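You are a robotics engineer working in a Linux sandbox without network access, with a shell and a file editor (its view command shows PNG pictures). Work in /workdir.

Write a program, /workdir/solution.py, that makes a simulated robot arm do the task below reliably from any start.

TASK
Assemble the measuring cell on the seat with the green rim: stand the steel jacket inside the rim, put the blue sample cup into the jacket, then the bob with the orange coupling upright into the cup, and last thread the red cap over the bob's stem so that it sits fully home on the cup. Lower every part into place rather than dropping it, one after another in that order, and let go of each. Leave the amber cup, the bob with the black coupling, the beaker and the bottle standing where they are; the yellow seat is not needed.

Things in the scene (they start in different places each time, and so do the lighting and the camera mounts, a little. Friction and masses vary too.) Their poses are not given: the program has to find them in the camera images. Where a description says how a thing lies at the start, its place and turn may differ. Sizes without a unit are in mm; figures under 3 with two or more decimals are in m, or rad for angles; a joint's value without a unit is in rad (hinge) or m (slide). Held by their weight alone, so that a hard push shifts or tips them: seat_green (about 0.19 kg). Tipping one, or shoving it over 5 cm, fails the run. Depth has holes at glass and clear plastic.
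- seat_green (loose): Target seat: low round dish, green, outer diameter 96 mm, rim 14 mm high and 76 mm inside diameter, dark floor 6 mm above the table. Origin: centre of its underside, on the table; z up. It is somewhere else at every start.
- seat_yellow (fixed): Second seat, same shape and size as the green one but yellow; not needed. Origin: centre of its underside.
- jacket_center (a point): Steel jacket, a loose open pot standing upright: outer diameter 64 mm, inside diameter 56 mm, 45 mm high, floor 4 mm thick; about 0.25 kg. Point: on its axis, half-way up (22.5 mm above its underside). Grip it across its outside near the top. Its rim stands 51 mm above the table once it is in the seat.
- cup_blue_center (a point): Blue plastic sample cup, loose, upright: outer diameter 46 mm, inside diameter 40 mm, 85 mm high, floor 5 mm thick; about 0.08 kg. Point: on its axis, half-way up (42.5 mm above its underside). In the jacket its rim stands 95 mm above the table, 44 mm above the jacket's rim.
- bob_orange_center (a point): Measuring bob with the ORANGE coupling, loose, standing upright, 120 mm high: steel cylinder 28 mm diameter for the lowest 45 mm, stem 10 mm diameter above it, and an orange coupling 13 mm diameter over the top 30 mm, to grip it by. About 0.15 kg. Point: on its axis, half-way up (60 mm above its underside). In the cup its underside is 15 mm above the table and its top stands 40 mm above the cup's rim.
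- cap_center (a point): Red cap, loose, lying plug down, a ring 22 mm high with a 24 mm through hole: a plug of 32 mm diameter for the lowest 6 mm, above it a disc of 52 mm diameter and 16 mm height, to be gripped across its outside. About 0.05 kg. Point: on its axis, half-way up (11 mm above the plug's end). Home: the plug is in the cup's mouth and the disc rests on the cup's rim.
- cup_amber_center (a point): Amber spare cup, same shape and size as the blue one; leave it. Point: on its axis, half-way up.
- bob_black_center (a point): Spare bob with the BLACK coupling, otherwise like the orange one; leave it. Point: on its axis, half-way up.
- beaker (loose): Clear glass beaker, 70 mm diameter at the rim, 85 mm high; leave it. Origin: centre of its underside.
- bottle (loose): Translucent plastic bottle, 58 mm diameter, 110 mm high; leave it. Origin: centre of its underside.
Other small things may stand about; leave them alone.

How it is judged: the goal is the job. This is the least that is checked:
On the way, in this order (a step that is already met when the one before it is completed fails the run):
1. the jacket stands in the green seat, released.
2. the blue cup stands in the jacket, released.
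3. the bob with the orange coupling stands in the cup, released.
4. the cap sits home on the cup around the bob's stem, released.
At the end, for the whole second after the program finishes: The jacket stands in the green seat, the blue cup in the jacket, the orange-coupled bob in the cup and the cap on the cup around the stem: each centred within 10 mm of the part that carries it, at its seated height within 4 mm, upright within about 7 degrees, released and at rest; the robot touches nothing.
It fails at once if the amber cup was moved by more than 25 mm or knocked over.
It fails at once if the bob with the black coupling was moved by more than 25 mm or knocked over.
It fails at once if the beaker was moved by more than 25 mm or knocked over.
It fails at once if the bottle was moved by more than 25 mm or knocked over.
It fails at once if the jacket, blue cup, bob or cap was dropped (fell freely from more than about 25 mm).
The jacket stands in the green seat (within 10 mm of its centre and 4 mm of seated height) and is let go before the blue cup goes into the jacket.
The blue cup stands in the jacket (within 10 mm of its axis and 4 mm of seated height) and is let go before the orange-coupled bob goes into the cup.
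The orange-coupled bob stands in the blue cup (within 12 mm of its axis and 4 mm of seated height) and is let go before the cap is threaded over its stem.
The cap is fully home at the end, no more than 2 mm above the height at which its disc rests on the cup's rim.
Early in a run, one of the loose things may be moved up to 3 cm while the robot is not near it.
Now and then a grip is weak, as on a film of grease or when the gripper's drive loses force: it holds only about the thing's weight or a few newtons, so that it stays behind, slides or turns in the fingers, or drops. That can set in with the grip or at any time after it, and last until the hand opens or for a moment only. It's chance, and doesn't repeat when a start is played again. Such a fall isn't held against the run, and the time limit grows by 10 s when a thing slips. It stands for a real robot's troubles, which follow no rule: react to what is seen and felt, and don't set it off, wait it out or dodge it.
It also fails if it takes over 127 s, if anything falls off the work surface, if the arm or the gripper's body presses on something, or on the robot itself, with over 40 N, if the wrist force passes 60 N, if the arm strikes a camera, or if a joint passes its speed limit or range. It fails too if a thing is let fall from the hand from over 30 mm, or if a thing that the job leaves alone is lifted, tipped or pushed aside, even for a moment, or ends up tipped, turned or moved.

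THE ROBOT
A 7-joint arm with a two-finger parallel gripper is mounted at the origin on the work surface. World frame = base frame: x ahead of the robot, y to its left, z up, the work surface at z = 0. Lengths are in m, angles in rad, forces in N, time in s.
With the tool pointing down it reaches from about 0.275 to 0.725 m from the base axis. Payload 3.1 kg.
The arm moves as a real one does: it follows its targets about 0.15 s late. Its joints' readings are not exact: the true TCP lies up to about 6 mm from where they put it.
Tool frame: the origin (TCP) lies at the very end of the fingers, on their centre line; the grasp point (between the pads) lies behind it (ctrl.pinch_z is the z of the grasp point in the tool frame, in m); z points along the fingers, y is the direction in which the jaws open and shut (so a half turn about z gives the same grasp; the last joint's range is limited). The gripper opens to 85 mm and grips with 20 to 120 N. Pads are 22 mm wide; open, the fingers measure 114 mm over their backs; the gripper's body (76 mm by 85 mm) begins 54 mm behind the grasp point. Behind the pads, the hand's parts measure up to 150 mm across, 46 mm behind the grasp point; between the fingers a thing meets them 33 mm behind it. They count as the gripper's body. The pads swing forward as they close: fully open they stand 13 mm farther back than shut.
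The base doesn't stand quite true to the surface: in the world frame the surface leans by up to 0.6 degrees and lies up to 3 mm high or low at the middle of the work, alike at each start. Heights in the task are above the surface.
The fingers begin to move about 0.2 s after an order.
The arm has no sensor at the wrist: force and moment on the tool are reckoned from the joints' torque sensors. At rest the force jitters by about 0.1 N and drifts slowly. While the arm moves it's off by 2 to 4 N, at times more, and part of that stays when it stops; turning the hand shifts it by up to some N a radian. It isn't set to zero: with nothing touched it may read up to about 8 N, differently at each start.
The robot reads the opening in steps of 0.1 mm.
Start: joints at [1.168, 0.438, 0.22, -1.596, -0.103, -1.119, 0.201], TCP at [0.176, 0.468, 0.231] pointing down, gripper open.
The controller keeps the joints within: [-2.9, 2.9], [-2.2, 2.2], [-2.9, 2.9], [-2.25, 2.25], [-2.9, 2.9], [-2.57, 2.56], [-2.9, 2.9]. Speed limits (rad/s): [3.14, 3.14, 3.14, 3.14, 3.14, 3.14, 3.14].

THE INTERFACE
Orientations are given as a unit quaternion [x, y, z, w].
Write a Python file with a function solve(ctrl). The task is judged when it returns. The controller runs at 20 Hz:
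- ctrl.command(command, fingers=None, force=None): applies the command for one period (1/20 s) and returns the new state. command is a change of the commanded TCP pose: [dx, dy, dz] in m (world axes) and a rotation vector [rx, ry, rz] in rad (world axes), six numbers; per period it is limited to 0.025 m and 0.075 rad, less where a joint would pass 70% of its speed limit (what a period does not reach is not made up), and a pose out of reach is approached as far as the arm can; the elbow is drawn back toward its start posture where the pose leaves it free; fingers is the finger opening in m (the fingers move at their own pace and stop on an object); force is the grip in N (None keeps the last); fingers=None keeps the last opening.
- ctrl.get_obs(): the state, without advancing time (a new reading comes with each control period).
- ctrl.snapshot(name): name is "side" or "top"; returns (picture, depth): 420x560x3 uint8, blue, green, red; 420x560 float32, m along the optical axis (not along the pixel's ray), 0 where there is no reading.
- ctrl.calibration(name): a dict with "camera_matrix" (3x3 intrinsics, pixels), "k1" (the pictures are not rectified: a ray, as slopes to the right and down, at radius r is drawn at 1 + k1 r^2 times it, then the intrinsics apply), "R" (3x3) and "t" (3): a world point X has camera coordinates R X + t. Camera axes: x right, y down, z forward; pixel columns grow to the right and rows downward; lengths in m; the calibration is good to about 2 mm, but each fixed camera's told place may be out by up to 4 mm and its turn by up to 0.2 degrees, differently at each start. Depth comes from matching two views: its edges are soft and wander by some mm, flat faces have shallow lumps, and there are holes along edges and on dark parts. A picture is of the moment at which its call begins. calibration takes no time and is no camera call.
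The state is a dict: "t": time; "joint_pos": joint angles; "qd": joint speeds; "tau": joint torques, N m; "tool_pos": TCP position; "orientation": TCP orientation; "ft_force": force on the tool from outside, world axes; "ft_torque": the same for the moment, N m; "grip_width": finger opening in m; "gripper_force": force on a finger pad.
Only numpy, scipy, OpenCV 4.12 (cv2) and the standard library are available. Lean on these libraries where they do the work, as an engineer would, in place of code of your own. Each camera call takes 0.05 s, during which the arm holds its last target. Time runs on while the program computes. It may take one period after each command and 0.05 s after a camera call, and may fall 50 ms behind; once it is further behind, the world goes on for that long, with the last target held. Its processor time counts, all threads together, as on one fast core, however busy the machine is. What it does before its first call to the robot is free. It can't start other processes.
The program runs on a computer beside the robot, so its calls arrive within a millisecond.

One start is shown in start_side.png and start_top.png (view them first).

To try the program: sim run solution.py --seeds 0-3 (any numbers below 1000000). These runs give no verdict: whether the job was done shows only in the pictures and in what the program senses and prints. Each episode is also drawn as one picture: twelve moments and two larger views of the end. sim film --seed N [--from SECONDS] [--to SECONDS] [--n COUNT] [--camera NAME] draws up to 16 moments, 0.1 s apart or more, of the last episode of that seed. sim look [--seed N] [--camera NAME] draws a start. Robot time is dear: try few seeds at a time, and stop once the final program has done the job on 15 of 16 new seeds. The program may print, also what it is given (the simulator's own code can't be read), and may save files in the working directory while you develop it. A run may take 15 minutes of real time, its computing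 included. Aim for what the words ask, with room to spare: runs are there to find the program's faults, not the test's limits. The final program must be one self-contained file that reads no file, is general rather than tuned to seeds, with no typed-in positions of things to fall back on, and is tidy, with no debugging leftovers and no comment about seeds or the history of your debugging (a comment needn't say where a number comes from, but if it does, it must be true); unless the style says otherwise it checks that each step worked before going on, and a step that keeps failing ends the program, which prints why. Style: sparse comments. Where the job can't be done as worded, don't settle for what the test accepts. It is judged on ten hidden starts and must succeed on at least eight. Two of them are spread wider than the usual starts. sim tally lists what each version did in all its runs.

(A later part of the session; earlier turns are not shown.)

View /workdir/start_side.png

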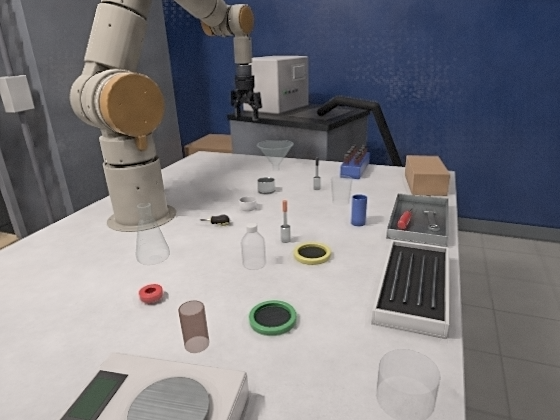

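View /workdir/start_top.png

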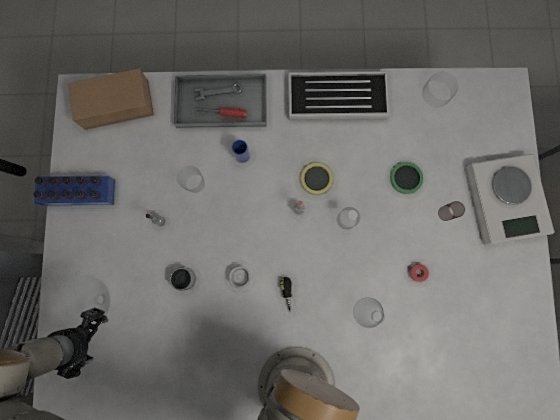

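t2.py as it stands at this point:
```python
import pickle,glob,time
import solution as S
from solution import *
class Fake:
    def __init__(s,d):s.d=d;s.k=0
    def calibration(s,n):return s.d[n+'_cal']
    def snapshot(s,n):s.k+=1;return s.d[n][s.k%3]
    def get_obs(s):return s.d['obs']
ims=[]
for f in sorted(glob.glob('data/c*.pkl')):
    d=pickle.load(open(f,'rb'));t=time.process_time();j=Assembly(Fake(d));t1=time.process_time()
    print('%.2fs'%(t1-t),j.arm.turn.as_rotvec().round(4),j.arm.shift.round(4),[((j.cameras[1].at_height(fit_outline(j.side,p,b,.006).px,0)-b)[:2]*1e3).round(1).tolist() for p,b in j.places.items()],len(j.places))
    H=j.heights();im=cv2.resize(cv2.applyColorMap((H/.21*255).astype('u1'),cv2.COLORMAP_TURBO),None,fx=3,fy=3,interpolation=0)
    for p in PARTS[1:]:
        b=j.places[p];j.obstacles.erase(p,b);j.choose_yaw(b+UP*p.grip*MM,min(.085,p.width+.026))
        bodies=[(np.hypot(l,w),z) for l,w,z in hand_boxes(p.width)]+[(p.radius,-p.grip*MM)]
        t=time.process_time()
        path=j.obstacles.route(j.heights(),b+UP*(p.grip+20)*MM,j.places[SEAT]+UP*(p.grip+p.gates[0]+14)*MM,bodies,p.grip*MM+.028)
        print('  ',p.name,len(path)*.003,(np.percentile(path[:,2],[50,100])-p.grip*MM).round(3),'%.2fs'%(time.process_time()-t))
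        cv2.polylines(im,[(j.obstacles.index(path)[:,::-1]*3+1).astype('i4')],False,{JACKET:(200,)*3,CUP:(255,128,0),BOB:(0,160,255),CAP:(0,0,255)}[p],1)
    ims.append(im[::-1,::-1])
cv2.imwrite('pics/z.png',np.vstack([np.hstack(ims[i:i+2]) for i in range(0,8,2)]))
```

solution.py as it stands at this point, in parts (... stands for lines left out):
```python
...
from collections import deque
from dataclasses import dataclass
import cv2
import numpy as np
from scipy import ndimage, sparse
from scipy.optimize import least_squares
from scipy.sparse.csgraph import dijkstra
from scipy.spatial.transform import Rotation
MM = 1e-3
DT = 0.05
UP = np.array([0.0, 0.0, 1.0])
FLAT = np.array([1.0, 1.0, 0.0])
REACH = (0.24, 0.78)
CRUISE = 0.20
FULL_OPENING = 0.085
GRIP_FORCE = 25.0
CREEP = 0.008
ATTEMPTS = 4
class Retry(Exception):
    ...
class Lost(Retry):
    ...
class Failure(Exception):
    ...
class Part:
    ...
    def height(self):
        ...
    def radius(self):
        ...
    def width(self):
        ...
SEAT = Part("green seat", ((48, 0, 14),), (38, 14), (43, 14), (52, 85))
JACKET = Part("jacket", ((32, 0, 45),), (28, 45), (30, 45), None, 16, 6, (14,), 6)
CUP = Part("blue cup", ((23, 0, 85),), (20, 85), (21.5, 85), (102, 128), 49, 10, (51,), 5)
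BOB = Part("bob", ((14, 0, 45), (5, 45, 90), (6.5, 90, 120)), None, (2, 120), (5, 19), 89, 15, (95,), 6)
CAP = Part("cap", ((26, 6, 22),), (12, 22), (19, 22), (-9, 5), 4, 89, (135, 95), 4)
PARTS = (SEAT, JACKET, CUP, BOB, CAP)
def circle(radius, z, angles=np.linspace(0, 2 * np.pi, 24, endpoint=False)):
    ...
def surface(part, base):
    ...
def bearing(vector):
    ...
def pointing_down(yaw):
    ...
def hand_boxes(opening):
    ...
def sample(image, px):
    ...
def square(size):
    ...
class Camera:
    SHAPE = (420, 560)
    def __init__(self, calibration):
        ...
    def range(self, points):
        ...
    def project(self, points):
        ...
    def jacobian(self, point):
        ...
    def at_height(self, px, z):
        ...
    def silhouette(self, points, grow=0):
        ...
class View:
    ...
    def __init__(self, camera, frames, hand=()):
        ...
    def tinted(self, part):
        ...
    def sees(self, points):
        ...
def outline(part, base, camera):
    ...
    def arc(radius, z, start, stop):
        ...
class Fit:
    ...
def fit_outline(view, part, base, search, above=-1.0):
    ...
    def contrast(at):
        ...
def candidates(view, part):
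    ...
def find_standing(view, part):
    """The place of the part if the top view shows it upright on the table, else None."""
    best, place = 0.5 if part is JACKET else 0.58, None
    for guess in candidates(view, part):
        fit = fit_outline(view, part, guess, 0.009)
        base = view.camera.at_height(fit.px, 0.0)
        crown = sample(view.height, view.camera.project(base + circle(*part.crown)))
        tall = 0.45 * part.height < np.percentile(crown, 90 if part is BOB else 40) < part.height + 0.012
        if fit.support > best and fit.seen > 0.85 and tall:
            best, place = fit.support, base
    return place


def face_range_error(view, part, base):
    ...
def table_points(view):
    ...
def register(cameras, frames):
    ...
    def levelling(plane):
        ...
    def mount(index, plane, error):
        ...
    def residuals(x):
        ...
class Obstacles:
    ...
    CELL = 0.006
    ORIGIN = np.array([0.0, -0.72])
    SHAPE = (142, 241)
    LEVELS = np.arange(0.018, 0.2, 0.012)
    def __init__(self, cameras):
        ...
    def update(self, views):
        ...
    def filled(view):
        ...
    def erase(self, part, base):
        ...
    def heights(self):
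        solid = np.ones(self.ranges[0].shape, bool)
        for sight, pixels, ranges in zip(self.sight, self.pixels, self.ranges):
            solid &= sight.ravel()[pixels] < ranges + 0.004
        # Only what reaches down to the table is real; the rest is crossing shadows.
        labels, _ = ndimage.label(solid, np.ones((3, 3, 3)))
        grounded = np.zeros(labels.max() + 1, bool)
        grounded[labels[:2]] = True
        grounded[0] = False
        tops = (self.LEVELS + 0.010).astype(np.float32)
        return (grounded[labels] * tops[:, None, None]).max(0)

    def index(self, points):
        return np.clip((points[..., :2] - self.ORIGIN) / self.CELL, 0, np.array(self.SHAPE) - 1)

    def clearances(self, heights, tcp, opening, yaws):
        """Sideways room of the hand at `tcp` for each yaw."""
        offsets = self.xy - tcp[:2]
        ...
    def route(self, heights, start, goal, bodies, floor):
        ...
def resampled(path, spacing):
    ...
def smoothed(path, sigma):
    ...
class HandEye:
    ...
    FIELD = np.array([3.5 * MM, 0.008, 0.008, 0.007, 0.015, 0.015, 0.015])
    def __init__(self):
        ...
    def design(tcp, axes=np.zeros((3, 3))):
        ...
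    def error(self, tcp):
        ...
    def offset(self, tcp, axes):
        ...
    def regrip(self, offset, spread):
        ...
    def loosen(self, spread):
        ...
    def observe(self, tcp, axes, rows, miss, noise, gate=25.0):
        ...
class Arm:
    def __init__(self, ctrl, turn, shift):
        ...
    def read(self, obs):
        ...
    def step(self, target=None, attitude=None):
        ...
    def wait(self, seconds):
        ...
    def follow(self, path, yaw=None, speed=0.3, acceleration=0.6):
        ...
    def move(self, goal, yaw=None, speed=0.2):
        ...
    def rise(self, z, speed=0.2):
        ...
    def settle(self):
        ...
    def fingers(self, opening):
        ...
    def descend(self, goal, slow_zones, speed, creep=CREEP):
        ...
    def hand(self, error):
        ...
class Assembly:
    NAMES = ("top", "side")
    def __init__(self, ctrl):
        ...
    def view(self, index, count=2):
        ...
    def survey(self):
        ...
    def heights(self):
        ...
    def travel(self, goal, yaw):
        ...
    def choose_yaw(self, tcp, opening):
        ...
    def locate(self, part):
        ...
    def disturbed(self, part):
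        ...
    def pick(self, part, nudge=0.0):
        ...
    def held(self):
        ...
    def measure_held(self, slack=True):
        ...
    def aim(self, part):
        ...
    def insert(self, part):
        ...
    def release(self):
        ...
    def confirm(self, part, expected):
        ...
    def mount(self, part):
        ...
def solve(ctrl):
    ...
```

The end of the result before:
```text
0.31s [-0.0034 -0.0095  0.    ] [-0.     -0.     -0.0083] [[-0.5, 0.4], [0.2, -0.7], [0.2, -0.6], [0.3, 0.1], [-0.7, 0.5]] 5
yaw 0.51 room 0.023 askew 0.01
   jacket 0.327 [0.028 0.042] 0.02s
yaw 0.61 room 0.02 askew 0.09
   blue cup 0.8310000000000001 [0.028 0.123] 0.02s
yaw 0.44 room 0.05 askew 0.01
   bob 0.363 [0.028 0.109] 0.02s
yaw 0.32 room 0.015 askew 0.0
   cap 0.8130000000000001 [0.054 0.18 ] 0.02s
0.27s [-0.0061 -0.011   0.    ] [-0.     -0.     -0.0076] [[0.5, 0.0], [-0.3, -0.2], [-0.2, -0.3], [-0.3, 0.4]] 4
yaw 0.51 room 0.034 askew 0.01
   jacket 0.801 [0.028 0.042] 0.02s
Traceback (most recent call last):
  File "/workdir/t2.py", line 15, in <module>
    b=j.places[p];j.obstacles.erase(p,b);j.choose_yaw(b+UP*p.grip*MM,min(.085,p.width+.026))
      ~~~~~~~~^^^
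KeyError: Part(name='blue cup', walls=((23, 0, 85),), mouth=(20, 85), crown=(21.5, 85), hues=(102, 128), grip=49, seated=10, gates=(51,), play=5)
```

```bash
cd /workdir; sed -i 's/np.percentile(crown, 90 if part is BOB else 40)/np.percentile(crown, 30 if part is JACKET else 85)/; s/tall = 0.45 \* part.height/tall = 0.4 * part.height/' solution.py; OMP_NUM_THREADS=1 OPENBLAS_NUM_THREADS=1 python3 t2.py | paste -s | sed 's/\t0\./\n0./g'
```

View /workdir/pics/z.png

```text
0.29s [-0.0034 -0.0095  0.    ] [-0.     -0.     -0.0083] [[-0.5, 0.4], [0.2, -0.7], [0.2, -0.6], [0.3, 0.1], [-0.7, 0.5]] 5	yaw 0.51 room 0.023 askew 0.01	   jacket 0.327 [0.028 0.042] 0.02s	yaw 0.61 room 0.02 askew 0.09	   blue cup 0.8310000000000001 [0.028 0.123] 0.02s	yaw 0.44 room 0.05 askew 0.01	   bob 0.363 [0.028 0.109] 0.02s	yaw 0.32 room 0.015 askew 0.0	   cap 0.8130000000000001 [0.054 0.18 ] 0.02s
0.26s [-0.0061 -0.0111  0.    ] [-0.     -0.     -0.0076] [[0.6, 0.0], [-0.2, -0.2], [0.1, -0.2], [-0.4, 0.2], [-0.3, 0.4]] 5	yaw 0.51 room 0.034 askew 0.01	   jacket 0.801 [0.028 0.042] 0.02s	yaw 0.71 room 0.05 askew 0.01	   blue cup 0.231 [0.036 0.065] 0.02s	yaw 0.55 room 0.05 askew 0.01	   bob 0.294 [0.028 0.109] 0.02s	yaw 0.45 room 0.05 askew 0.01	   cap 0.339 [0.037 0.149] 0.02s
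0.29s [-0.007  -0.0089  0.    ] [-0.     -0.     -0.0051] [[0.6, -1.4], [0.9, -0.1], [0.5, -0.3], [-0.1, 0.1], [-0.1, -0.5]] 5	yaw 0.45 room 0.036 askew 0.01	   jacket 0.795 [0.029 0.054] 0.02s	yaw 0.41 room 0.022 askew 0.01	   blue cup 0.28800000000000003 [0.032 0.065] 0.02s	yaw 0.52 room 0.05 askew 0.01	   bob 0.531 [0.028 0.109] 0.02s	yaw 0.67 room 0.045 askew 0.01	   cap 0.255 [0.064 0.149] 0.02s
0.25s [-0.0062 -0.0072  0.    ] [-0.     -0.     -0.0064] [[0.4, 0.2], [-0.2, -0.8], [-0.3, 0.7], [1.7, -11.2], [-0.3, -1.4]] 5	yaw 0.6 room 0.032 askew 0.01	   jacket 0.396 [0.044 0.052] 0.02s	yaw 0.71 room 0.05 askew 0.01	   blue cup 0.138 [0.042 0.065] 0.02s	yaw 0.25 room 0.05 askew 0.01	   bob 0.849 [0.028 0.109] 0.02s	yaw 0.4 room 0.05 askew 0.01	   cap 0.753 [0.028 0.149] 0.02s
0.24s [-0.0064 -0.0072  0.    ] [-0.    -0.    -0.007] [[0.5, -0.9], [0.1, 0.5], [0.3, -0.2], [-1.0, 0.2], [-0.3, 0.9]] 5	yaw 0.48 room 0.05 askew 0.01	   jacket 0.795 [0.031 0.042] 0.02s	yaw 0.37 room 0.02 askew 0.0	   blue cup 0.39 [0.042 0.084] 0.02s	yaw 0.34 room 0.05 askew 0.01	   bob 0.876 [0.028 0.109] 0.02s	yaw 0.26 room 0.047 askew 0.01	   cap 0.909 [0.035 0.149] 0.02s
0.24s [-0.0065 -0.0095  0.    ] [-0.     -0.     -0.0048] [[0.3, -0.1], [0.9, 0.8], [-0.3, -0.0], [-1.0, -0.9], [-0.0, -0.1]] 5	yaw 0.27 room 0.022 askew 0.01	   jacket 0.654 [0.03  0.058] 0.02s	yaw 0.58 room 0.05 askew 0.01	   blue cup 0.177 [0.035 0.065] 0.02s	yaw 0.48 room 0.05 askew 0.01	   bob 0.552 [0.028 0.109] 0.02s	yaw 0.7 room 0.03 askew 0.01	   cap 0.258 [0.047 0.149] 0.02s
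0.26s [-0.0048 -0.0066  0.    ] [-0.    -0.    -0.005] [[-0.4, 0.1], [0.5, 0.6], [-0.3, 0.1], [0.9, -0.0], [-0.5, 0.0]] 5	yaw 0.56 room 0.05 askew 0.01	   jacket 0.34500000000000003 [0.028 0.042] 0.02s	yaw 0.46 room 0.05 askew 0.01	   blue cup 0.39 [0.028 0.065] 0.02s	yaw 0.06 room 0.007 askew 0.04	   bob 0.873 [0.028 0.109] 0.02s	yaw 1.99 room 0.016 askew 0.97	   cap 0.909 [0.028 0.149] 0.02s
0.28s [-0.0048 -0.0076  0.    ] [-0.    -0.    -0.005] [[-0.7, -0.2], [-0.2, 0.8], [-0.2, 0.8], [1.0, -0.9], [0.4, -1.0]] 5	yaw 0.3 room 0.05 askew 0.01	   jacket 0.765 [0.028 0.054] 0.02s	yaw 1.14 room 0.02 askew 0.29	   blue cup 0.246 [0.042 0.065] 0.02s	yaw 0.47 room 0.05 askew 0.01	   bob 0.198 [0.032 0.109] 0.02s	yaw 0.48 room 0.05 askew 0.01	   cap 0.41400000000000003 [0.028 0.149] 0.02s
```

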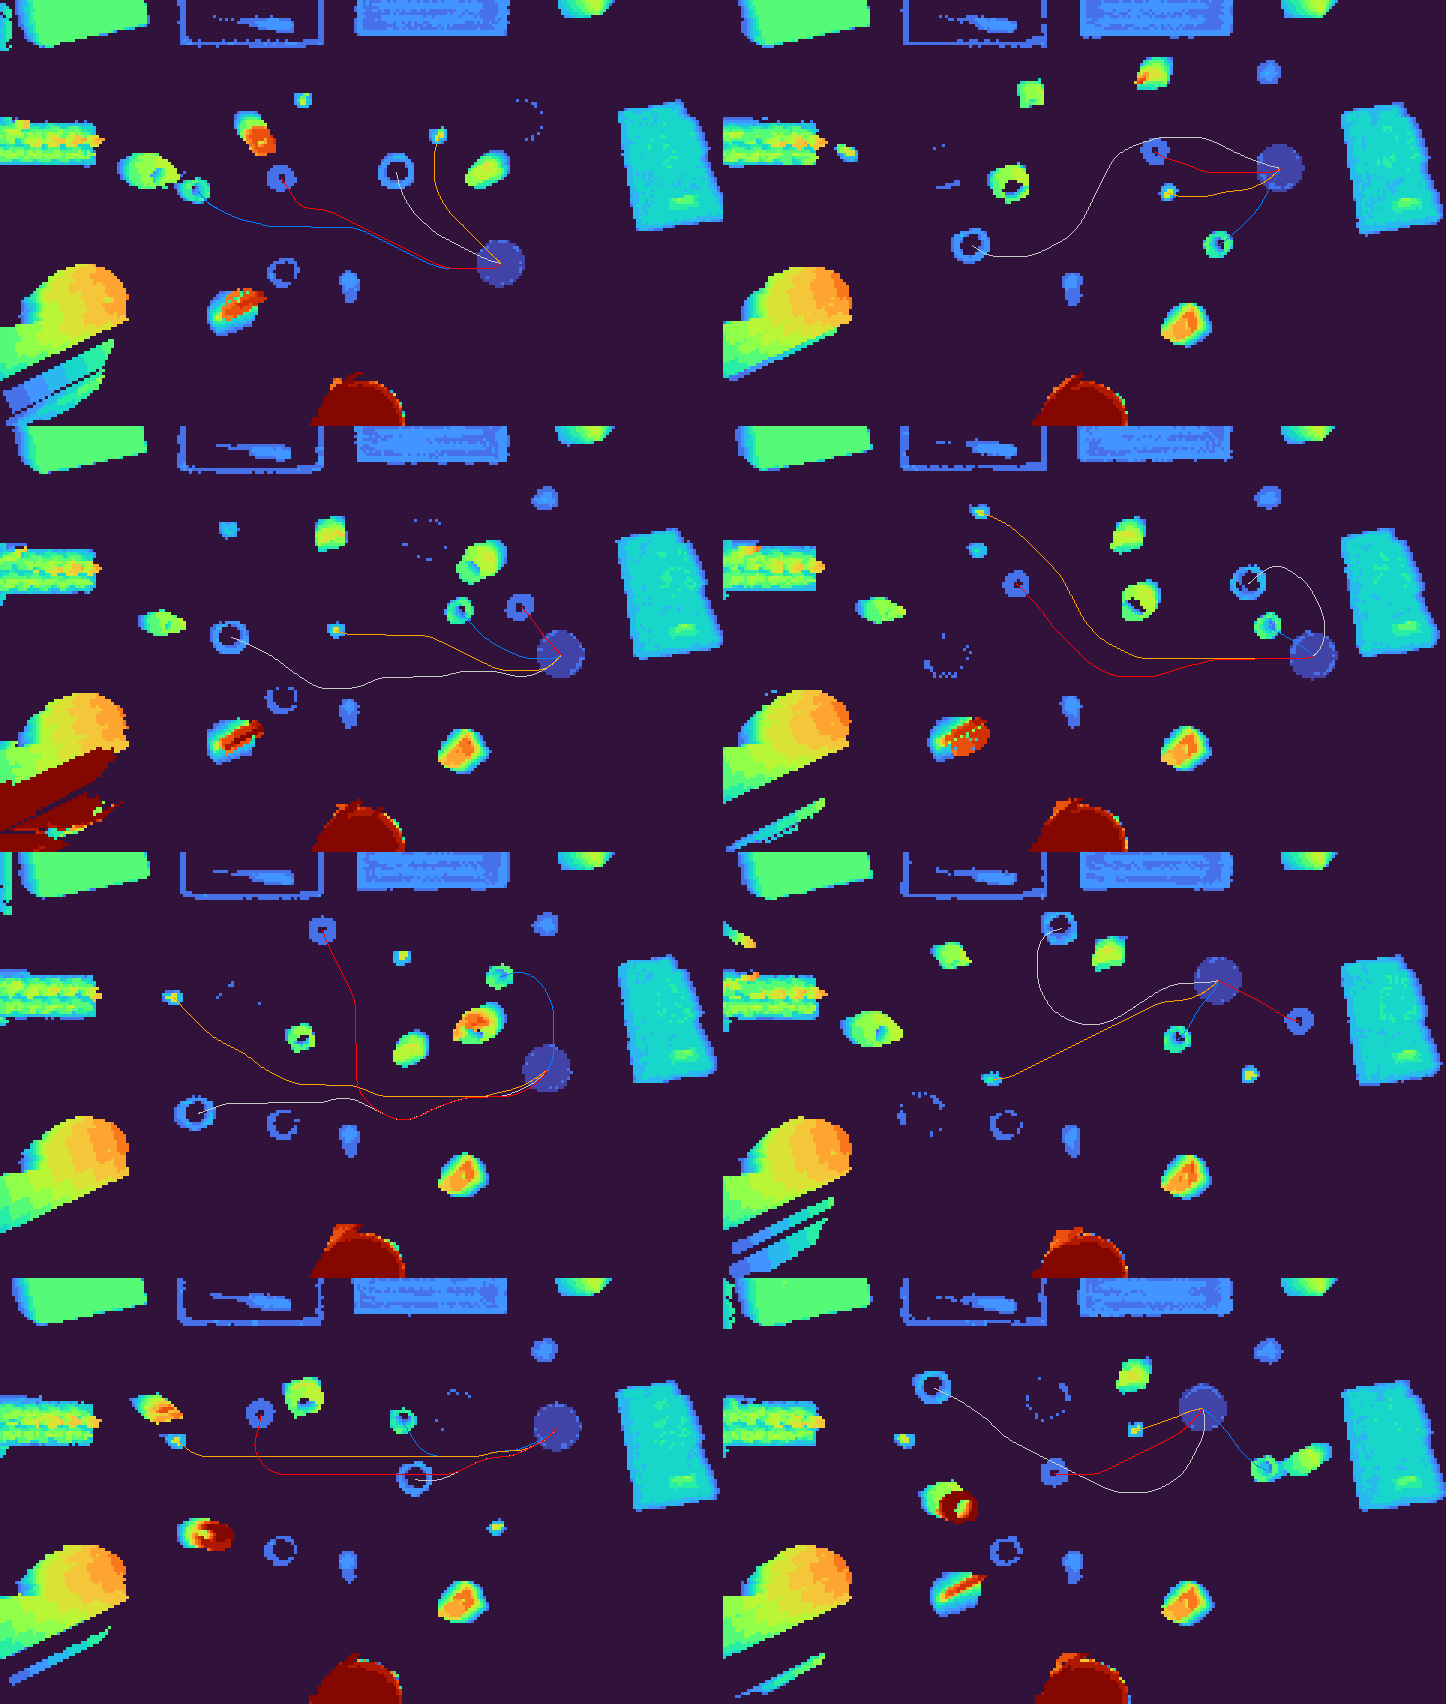

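```bash
cd /workdir; cat > t3.py <<'E'
exec(open('t2.py').read().split('ims=[]')[0])
np.set_printoptions(linewidth=200)
for k,b in((2,(.643,.262,0)),(3,(.6,.21,0))):
    d=pickle.load(open(sorted(glob.glob('data/c*.pkl'))[k],'rb'));j=Assembly(Fake(d))
    b=np.array(b);b=j.cameras[0].at_height(fit_outline(j.top,BOB,b,.03).px,0);print(b)
    for v in(j.top,j.side):
        c=v.camera.project(b+UP*.1).round().astype(int);r=v.camera.range(b+UP*.1)
        sl=np.s_[c[1]-8:c[1]+(9 if v is j.top else 16):(1 if v is j.top else 2),c[0]-6:c[0]+7]
        print(np.where(v.valid,(v.depth-r)*1e3,999)[sl].astype(int))
E
python3 t3.py
```

```text
[0.64170722 0.26245165 0.        ]
[[106 109 106 107 106 106 110 110 107 106 104 110 108]
 [105 106 104 105  99 103 101 106 109 107 105 107 107]
 [104 104  95  83  77  84  99 108 107 107 107 108 108]
 [104  95  71 999 999 999  73  99 105 104 107 108 109]
 [103  95  66  12  -4  -2  29 999  97 105 105 104 103]
 [100  94  69   1 -15 -18  -6 999  84 105 105 107 103]
 [100  99 999  18 -15 -19 -11 999  61  96 104 105 104]
 [101 100  88 999   0 -16 -15  -1  34  85  99 105 101]
 [ 99 103  96 999 999  -9  -9  -2 999  70  98 102 104]
 [ 97 101  99  84 999   6  -1   2  18  60  86  95  96]
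 [ 99  98  97  89 999  24  14  12  21  44  58  71  77]
 [ 97  99  98  97  83 999 999  20  24  36  46  55  62]
 [ 99  97  99  95  83 999  40  33  30  37  48  56  57]
 [100  99  95  90  73  55  46  37  40  43  48  56  56]
 [100  99  98  93  72  54  51  47  46  48  54  55  55]
 [ 95  99  97  92  72  55  51  53  50  50  57  58  56]
 [ 96  94  94  98  84  64  53  49  53  54  52  54  53]]
[[300 295 289 288 285 272 265 266 269 286 305 327 338]
 [298 303 296 298 275 999 999  38 999 999 300 330 346]
 [301 296 299 299 268  86   1  -1  21 999 309 333 337]
 [303 301 300 297 262  64  -2   0 999 999 306 313 319]
 [292 291 294 293 999 999  -5   3 999 999 291 296 292]
 [271 272 280 256 999  28   6  28 999 243 272 275 277]
 [257 259 255 239 999  28  19  68 225 246 260 252 254]
 [238 234 239 224 193  60  21  66 169 224 236 234 238]
 [217 217 216 202 172  66  30  24 142 198 214 217 217]
 [203 202 192 173  47  29  30 108 179 186 199 202 203]
 [181 187 177 155  33  24  51 152 178 181 186 186 181]
 [167 166 152 114  35  34  47 139 162 166 164 165 163]]
[0.60255323 0.21562466 0.        ]
[[107 109 109 109 110 107 106 109 110 114 109 109 110]
 [110 108 108 107 106 110 110 110 107 112 110 108 110]
 [103 108 105 109 106 104 105 111 107 106 106 109 107]
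 [108 107 108 106 101  84  85  93 103 108 107 106 108]
 [103 105 104  99  79 999  33  71  90 103 104 107 109]
 [106 105  99  76 999   6  -3  15  68  95 106 108 107]
 [103 102  86 999   6 -11 -16  -5 999  85 105 106 105]
 [107 104  85 999   0 -15 -18 -12  16  59  95 106 104]
 [104 106  89  66  19  -5 -15 -11   5 999  86  95 103]
 [107 104  99  84  59  13  -5  -7   1  18  57  76  89]
 [106 101 102 102  79  45  10   4   3  20  41  56  70]
 [104 104 105 104  92 999  50  20  15  22  36  52  58]
 [102 103 103 105 101  86  59  36  25  28  38  49  55]
 [103 107  99 103 100  86  63  47  38  39  40  49  52]
 [101 100 100 102  96  79  62  56  46  45  48  52  54]
 [ 99 103 104 100  98  89  70  55  50  49  50  51  53]
 [101 102 102 101  99  95  74  56  52  50  52  53  54]]
[[364 369 366 367 355 335 321 320 328 337 330 332 330]
 [344 346 336 323 999  60  62 151 270 322 335 332 335]
 [323 325 327 999  34  -6   5 999 999 315 331 329 329]
 [301 303 293 999  34  -5   2 999 999 308 309 308 315]
 [284 281 260 999  28  -4  15 999 242 282 292 289 292]
 [260 261 234 999  22   0  29 999 232 265 266 270 268]
 [241 239 217 999  26  19 999 999 232 243 242 243 249]
 [220 222 204 999  29  20 999 178 219 224 222 225 225]
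 [201 202 191 999  37  15  52 165 199 206 202 206 206]
 [184 184 174 145  41  19  46 143 184 186 185 189 185]
 [167 165 151 999  35  20  40 133 162 167 165 170 169]
 [142 126 999  28  20  22  49 105 138 148 152 152 156]]
```

```bash
cd /workdir; python3 - <<'E'
s=open('solution.py').read()
a=s.index("        solid = np.ones(self.ranges[0].shape, bool)");b=s.index("    def index(self")
s=s[:a]+'''        top, side = (ranges - sight.ravel()[pixels] for sight, pixels, ranges in zip(self.sight, self.pixels, self.ranges))
        solid = (top > -0.004) & (side > -0.028)    # from the side, thin things read too far away
        # Keep what stands on the table or has a seen surface; the rest is crossing shadows.
        labels, count = ndimage.label(solid, np.ones((3, 3, 3)))
        real = np.zeros(count + 1, bool)
        real[labels[:2]] = real[labels[top < 0.015]] = True
        real[0] = False
        tops = (self.LEVELS + 0.010).astype(np.float32)
        return (real[labels] * tops[:, None, None]).max(0)

'''+s[b:]
open('solution.py','w').write(s)
E
cat >> t3.py <<'E'
    print(j.heights()[np.linalg.norm(j.obstacles.xy-b[:2],axis=-1)<.012].max())
E
python3 t3.py | grep -v '\['; cat solution.py rec.py > dev.py; time sim run dev.py --seeds 0-2
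```

```text
0.124
0.124
seed 0: ran (22.29 s, 0.19 s of it while the program computed)
  peaks (forces smoothed over 0.04 s; joint_speed as a share of its limit): {'wrist_N': 15.91, 'joint_speed': 0.25}
  printed:
    yaw 0.51 room 0.034 askew 0.01
    check 0 0.94 0.83 0.8 0.0002
    held 6.5 jacket 0.9 0.52 [ 0.1 -0.2] True range None err [-0.5  0.7 -0.1] hold [-0.4 -0.  16.3]
    yaw 0.45 room -0.011 askew 0.01
    held 11.3 jacket 0.84 0.34 [ 2.6 -0.6] True range 2.5 err [ 1.9  4.1 -0.6] hold [ 1.  -0.  16.5]
    lowered 13.0 True short 8.7 [-0.  -0.3  8.7]
    held 13.8 jacket 0.86 0.38 [ 0.1 -0.1] True range -1.1 err [ 2.2  3.8 -0.3] hold [ 1.  -0.  16.4]
    lowered 15.4 True short 9.2 [-1.2 -0.6  9.2]
    held 16.1 jacket 0.85 0.36 [ 0. -0.] True range -0.2 err [ 2.2  3.8 -0.3] hold [ 1.  -0.  16.4]
    lowered 17.7 True short 9.2 [-0.6  0.3  9.2]
    held 18.5 jacket 0.82 0.34 [-0.1 -0. ] True range 0.6 err [ 2.1  3.9 -0.3] hold [ 1.  -0.  16.4]
    lowered 20.2 True short 9.1 [0.2 0.1 9.1]
    stopped: the jacket keeps landing on a rim
    end 20.9917 /workdir/data/r_269220.pkl
seed 1: stopped at 55.39 s: the program stopped with an error, or used up its computing time (55.39 s, 0.14 s of it while the program computed)
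  peaks (forces smoothed over 0.04 s; joint_speed as a share of its limit): {'wrist_N': 20.13, 'joint_speed': 0.31}
  printed:
    Traceback (most recent call last):
      File "/workdir/dev.py", line 856, in solve
        pickle.dump((r.cal, r.log, r.snaps), open(name, 'wb'))
        ~~~~~~~~~~~^^^^^^^^^^^^^^^^^^^^^^^^^^^^^^^^^^^^^^^^^^^
    OSError: [Errno 27] File too large
    yaw 0.45 room 0.036 askew 0.01
    check 0 0.95 0.91 0.82 0.001
    held 6.4 jacket 0.95 0.5 [ 0.4 -0.3] True range None err [-0.6  1.4 -0.2] hold [ 0.3 -0.  16.7]
    yaw 0.61 room -0.01 askew 0.01
    held 11.0 jacket 0.83 0.43 [ 3.  -0.9] True range 0.7 err [2.3 4.4 0. ] hold [ 1.9 -0.  16.7]
    lowered 13.8 True short 1.5 [0.1 0.3 1.5]
    held 13.8 jacket 0.65 0.38 [ 0.  -0.1] True range -1.3 err [ 1.6  5.2 -1. ] hold [ 1.9 -0.  16.9]
    confirm jacket 0.73 1.0 [0.3 0.4] off [0.4 0.6 0. ]
    jacket in place
    yaw 0.41 room 0.022 askew 0.01
    check 0 0.92 0.88 0.8 0.0017
    held 20.3 blue cup 1.0 0.48 [0.1 0.3] True range 3.1 err [ 0.3  3.5 -0.7] hold [ 0. -0. 50.]
    yaw 0.61 room 0.05 askew 0.01
    held 22.7 blue cup 0.94 0.49 [-0.1  1.3] True range -0.3 err [ 1.9  4.7 -2.7] hold [-0.3  0.2 50.3]
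    lowered 26.4 True short -2.2 [ 0.1 -0.  -2.2]
    confirm blue cup 0.87 1.0 [0. 0.] off [ 0.6 -0.7  0. ]
    blue cup in place
    yaw 0.52 room 0.05 askew 0.01
    check 0 0.96 0.95 1.0 0.0005
    held 33.1 bob 0.98 0.67 [-0.  -0.3] True range 4.5 err [-1.9  3.5 -0.6] hold [ 2.  -0.1 89.4]
    yaw 0.61 room 0.05 askew 0.01
    held 36.8 bob 0.85 0.68 [0.  0.4] True range 0.2 err [ 2.3  3.8 -2.1] hold [ 2.  -0.  89.5]
    lowered 41.4 True short -0.4 [ 0.1 -0.2 -0.4]
    confirm bob 0.97 1.0 [0.3 2. ] off [ 1.3 -1.7  0. ]
    bob in place
    yaw 0.62 room 0.045 askew 0.0
    check 0 0.99 0.98 0.57 0.0006
    held 47.0 cap 0.95 0.22 [ 0.3 -0.1] False range None err [ 1.1  4.1 -0.8] hold [-0.3 -0.   5.3]
    yaw 0.81 room -0.019 askew 0.01
    held 49.8 cap 0.9 0.34 [-0.2 -0.6] True range None err [ 1.9  3.7 -1.6] hold [-0.1 -0.1  4.9]
    lowered 53.6 True short -0.3 [-0.5 -0.2 -0.3]
    confirm cap 0.85 1.0 [0. 0.] off [-0.3 -0.3  0. ]
    cap in place
    end 55.3917 /workdir/data/r_136500.pkl
seed 2: stopped at 71.25 s: the program stopped with an error, or used up its computing time (71.25 s, 0.2 s of it while the program computed)
  peaks (forces smoothed over 0.04 s; joint_speed as a share of its limit): {'wrist_N': 13.12, 'joint_speed': 0.4}
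  printed:
    Traceback (most recent call last):
      File "/workdir/dev.py", line 856, in solve
        pickle.dump((r.cal, r.log, r.snaps), open(name, 'wb'))
        ~~~~~~~~~~~^^^^^^^^^^^^^^^^^^^^^^^^^^^^^^^^^^^^^^^^^^^
    OSError: [Errno 27] File too large
    yaw 0.6 room 0.036 askew 0.01
    check 987 0.87 0.77 0.79 0.0006
    something moved near the jacket; starting this step again
    confirm jacket 0.14 1.0 [3.9 4.8] off [6.5 0.8 0. ]
    yaw 0.4 room 0.018 askew 0.01
    check 0 0.87 0.83 0.78 0.0006
    held 15.4 jacket 0.89 0.38 [ 0.1 -1.2] True range None err [-1.5  3.2  0.1] hold [-0.3 -0.  15.7]
    yaw 0.54 room -0.011 askew 0.05
    held 18.4 jacket 0.85 0.31 [-0.   1.9] True range -0.2 err [ 0.2  2.2 -3.4] hold [-1.1  0.  14.4]
    lowered 21.2 True short -1.8 [-0.4  0.  -1.8]
    held 21.2 jacket 0.7 0.27 [ 0.3 -0.7] True range 1.1 err [ 1.   2.2 -0.9] hold [-1.4  0.1 15.2]
    confirm jacket 0.77 1.0 [0.1 0.4] off [ 0.8 -0.8  0. ]
    jacket in place
    yaw 0.56 room 0.05 askew 0.0
    check 0 0.94 0.91 0.82 0.0006
    held 30.9 blue cup 1.0 0.42 [0.2 0.6] True range 1.9 err [ 1.   2.3 -0.5] hold [-0.1  0.1 49. ]
    yaw -0.01 room 0.006 askew 0.5
    held 32.9 blue cup 0.85 0.34 [ 0.9 -0.3] True range 2.9 err [ 4.4  4.  -1.9] hold [-2.8 -0.2 48.9]
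    lowered 36.3 True short -0.9 [ 0.1 -0.1 -0.9]
    confirm blue cup 0.84 1.0 [-0.1 -0.2] off [-0.1 -0.2  0. ]
    blue cup in place
    yaw 0.05 room 0.05 askew 0.01
    check 0 0.8 0.83 1.0 0.0164
    held 43.8 bob 0.86 0.66 [-0.3  1.8] True range 12.0 err [ 1.4 -5.2  0.3] hold [ 1.   0.1 88.3]
    yaw 0.69 room 0.05 askew 0.01
    held 48.9 bob 0.9 0.66 [1.3 1.3] True range 0.8 err [ 4.1  3.5 -2.8] hold [ 2.6  0.1 90. ]
    lowered 53.4 True short -0.8 [-0.1 -0.1 -0.8]
    confirm bob 0.8 1.0 [ 0.2 -0.1] off [0.4 0.  0. ]
    bob in place
    yaw 0.4 room 0.044 askew 0.01
    check 0 0.89 0.88 0.74 0.0016
    held 60.4 cap 1.0 0.28 [-0.5 -1. ] True range None err [-0.5 -0.8  1.4] hold [-1.7 -0.1  3.8]
    yaw 0.79 room -0.019 askew 0.0
    held 65.2 cap 1.0 0.31 [-1.3 -0.9] True range None err [ 3.8  3.1 -1.4] hold [-3.  -0.3  3.2]
    lowered 69.5 True short -0.9 [-0.2  0.1 -0.9]
    confirm cap 0.85 1.0 [0.  0.5] off [ 0.8 -1.   0. ]
    cap in place
    end 71.25 /workdir/data/r_589604.pkl
seed 0 drawn, picture: /workdir/pics/film_14_0.png
seed 1 drawn, picture: /workdir/pics/film_14_1.png
seed 2 drawn, picture: /workdir/pics/film_14_2.png
3 run

real	1m41.657s
user	0m0.025s
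sys	0m0.011s
```

View /workdir/pics/film_14_0.png

View /workdir/pics/film_14_2.png

```bash
cd /workdir; ls -la data; wc -l solution.py
```

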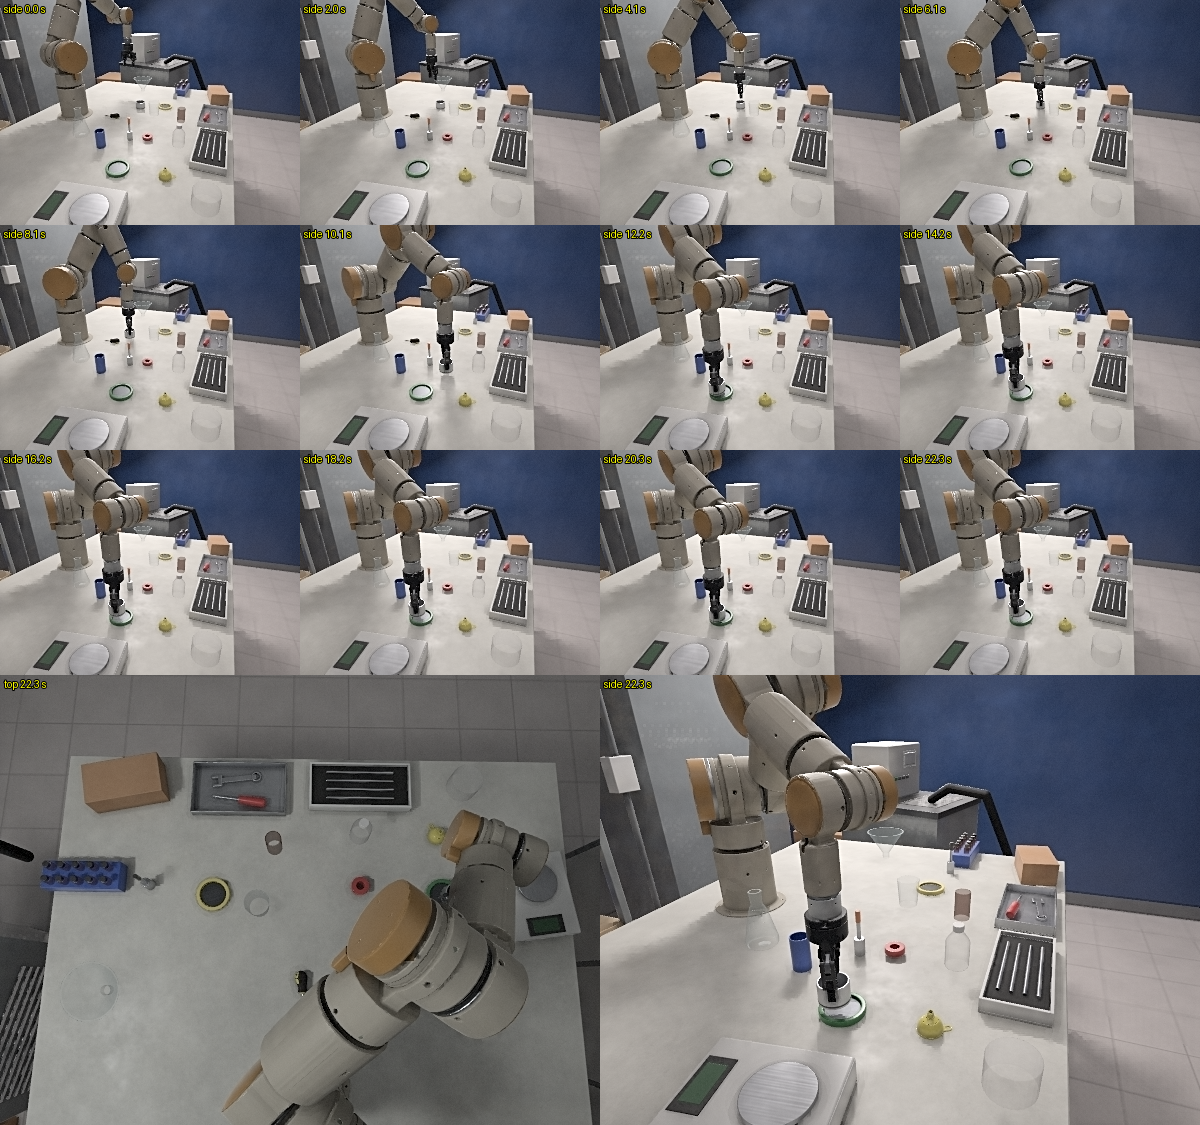

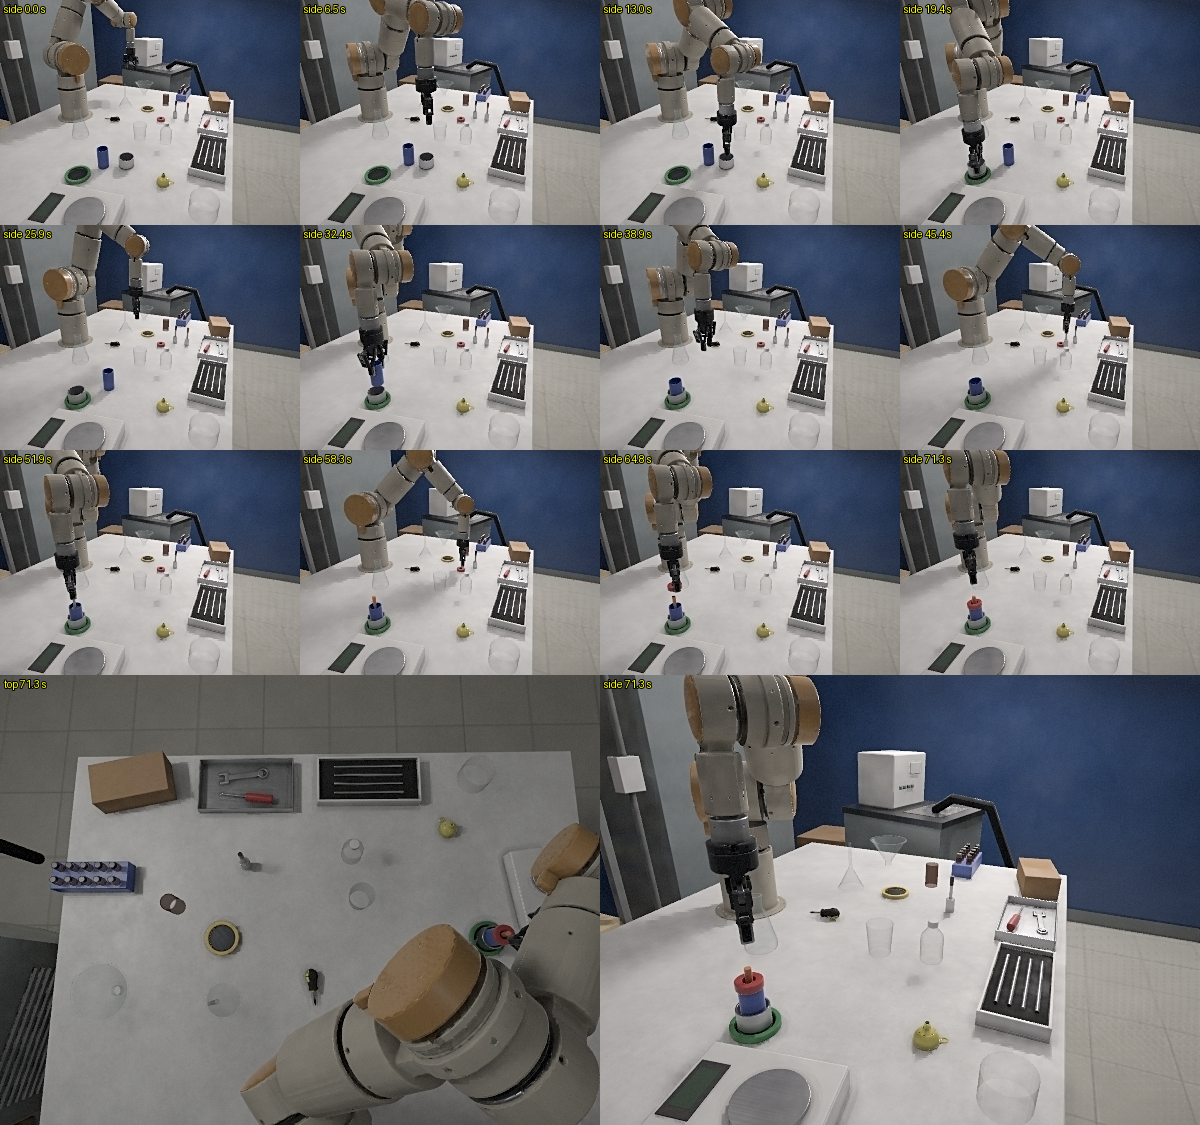

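```text
total 250360
drwxr-xr-x 2 agent agent     4096 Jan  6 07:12 .
drwxr-xr-x 4 agent agent     4096 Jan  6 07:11 ..
-rw-r--r-- 1 agent agent  9880435 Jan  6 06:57 c0_906.pkl
-rw-r--r-- 1 agent agent  9880435 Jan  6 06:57 c1_908.pkl
-rw-r--r-- 1 agent agent  9880435 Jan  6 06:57 c2_904.pkl
-rw-r--r-- 1 agent agent  9880435 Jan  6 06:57 c3_902.pkl
-rw-r--r-- 1 agent agent  9880435 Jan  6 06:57 c4_1997.pkl
-rw-r--r-- 1 agent agent  9880435 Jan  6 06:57 c5_1996.pkl
-rw-r--r-- 1 agent agent  9880435 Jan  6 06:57 c6_2061.pkl
-rw-r--r-- 1 agent agent  9880435 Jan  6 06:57 c7_2064.pkl
-rw-r--r-- 1 agent agent 67108864 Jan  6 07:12 r_136500.pkl
-rw-r--r-- 1 agent agent 43070399 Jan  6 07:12 r_269220.pkl
-rw-r--r-- 1 agent agent 67108864 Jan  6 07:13 r_589604.pkl
836 solution.py
```

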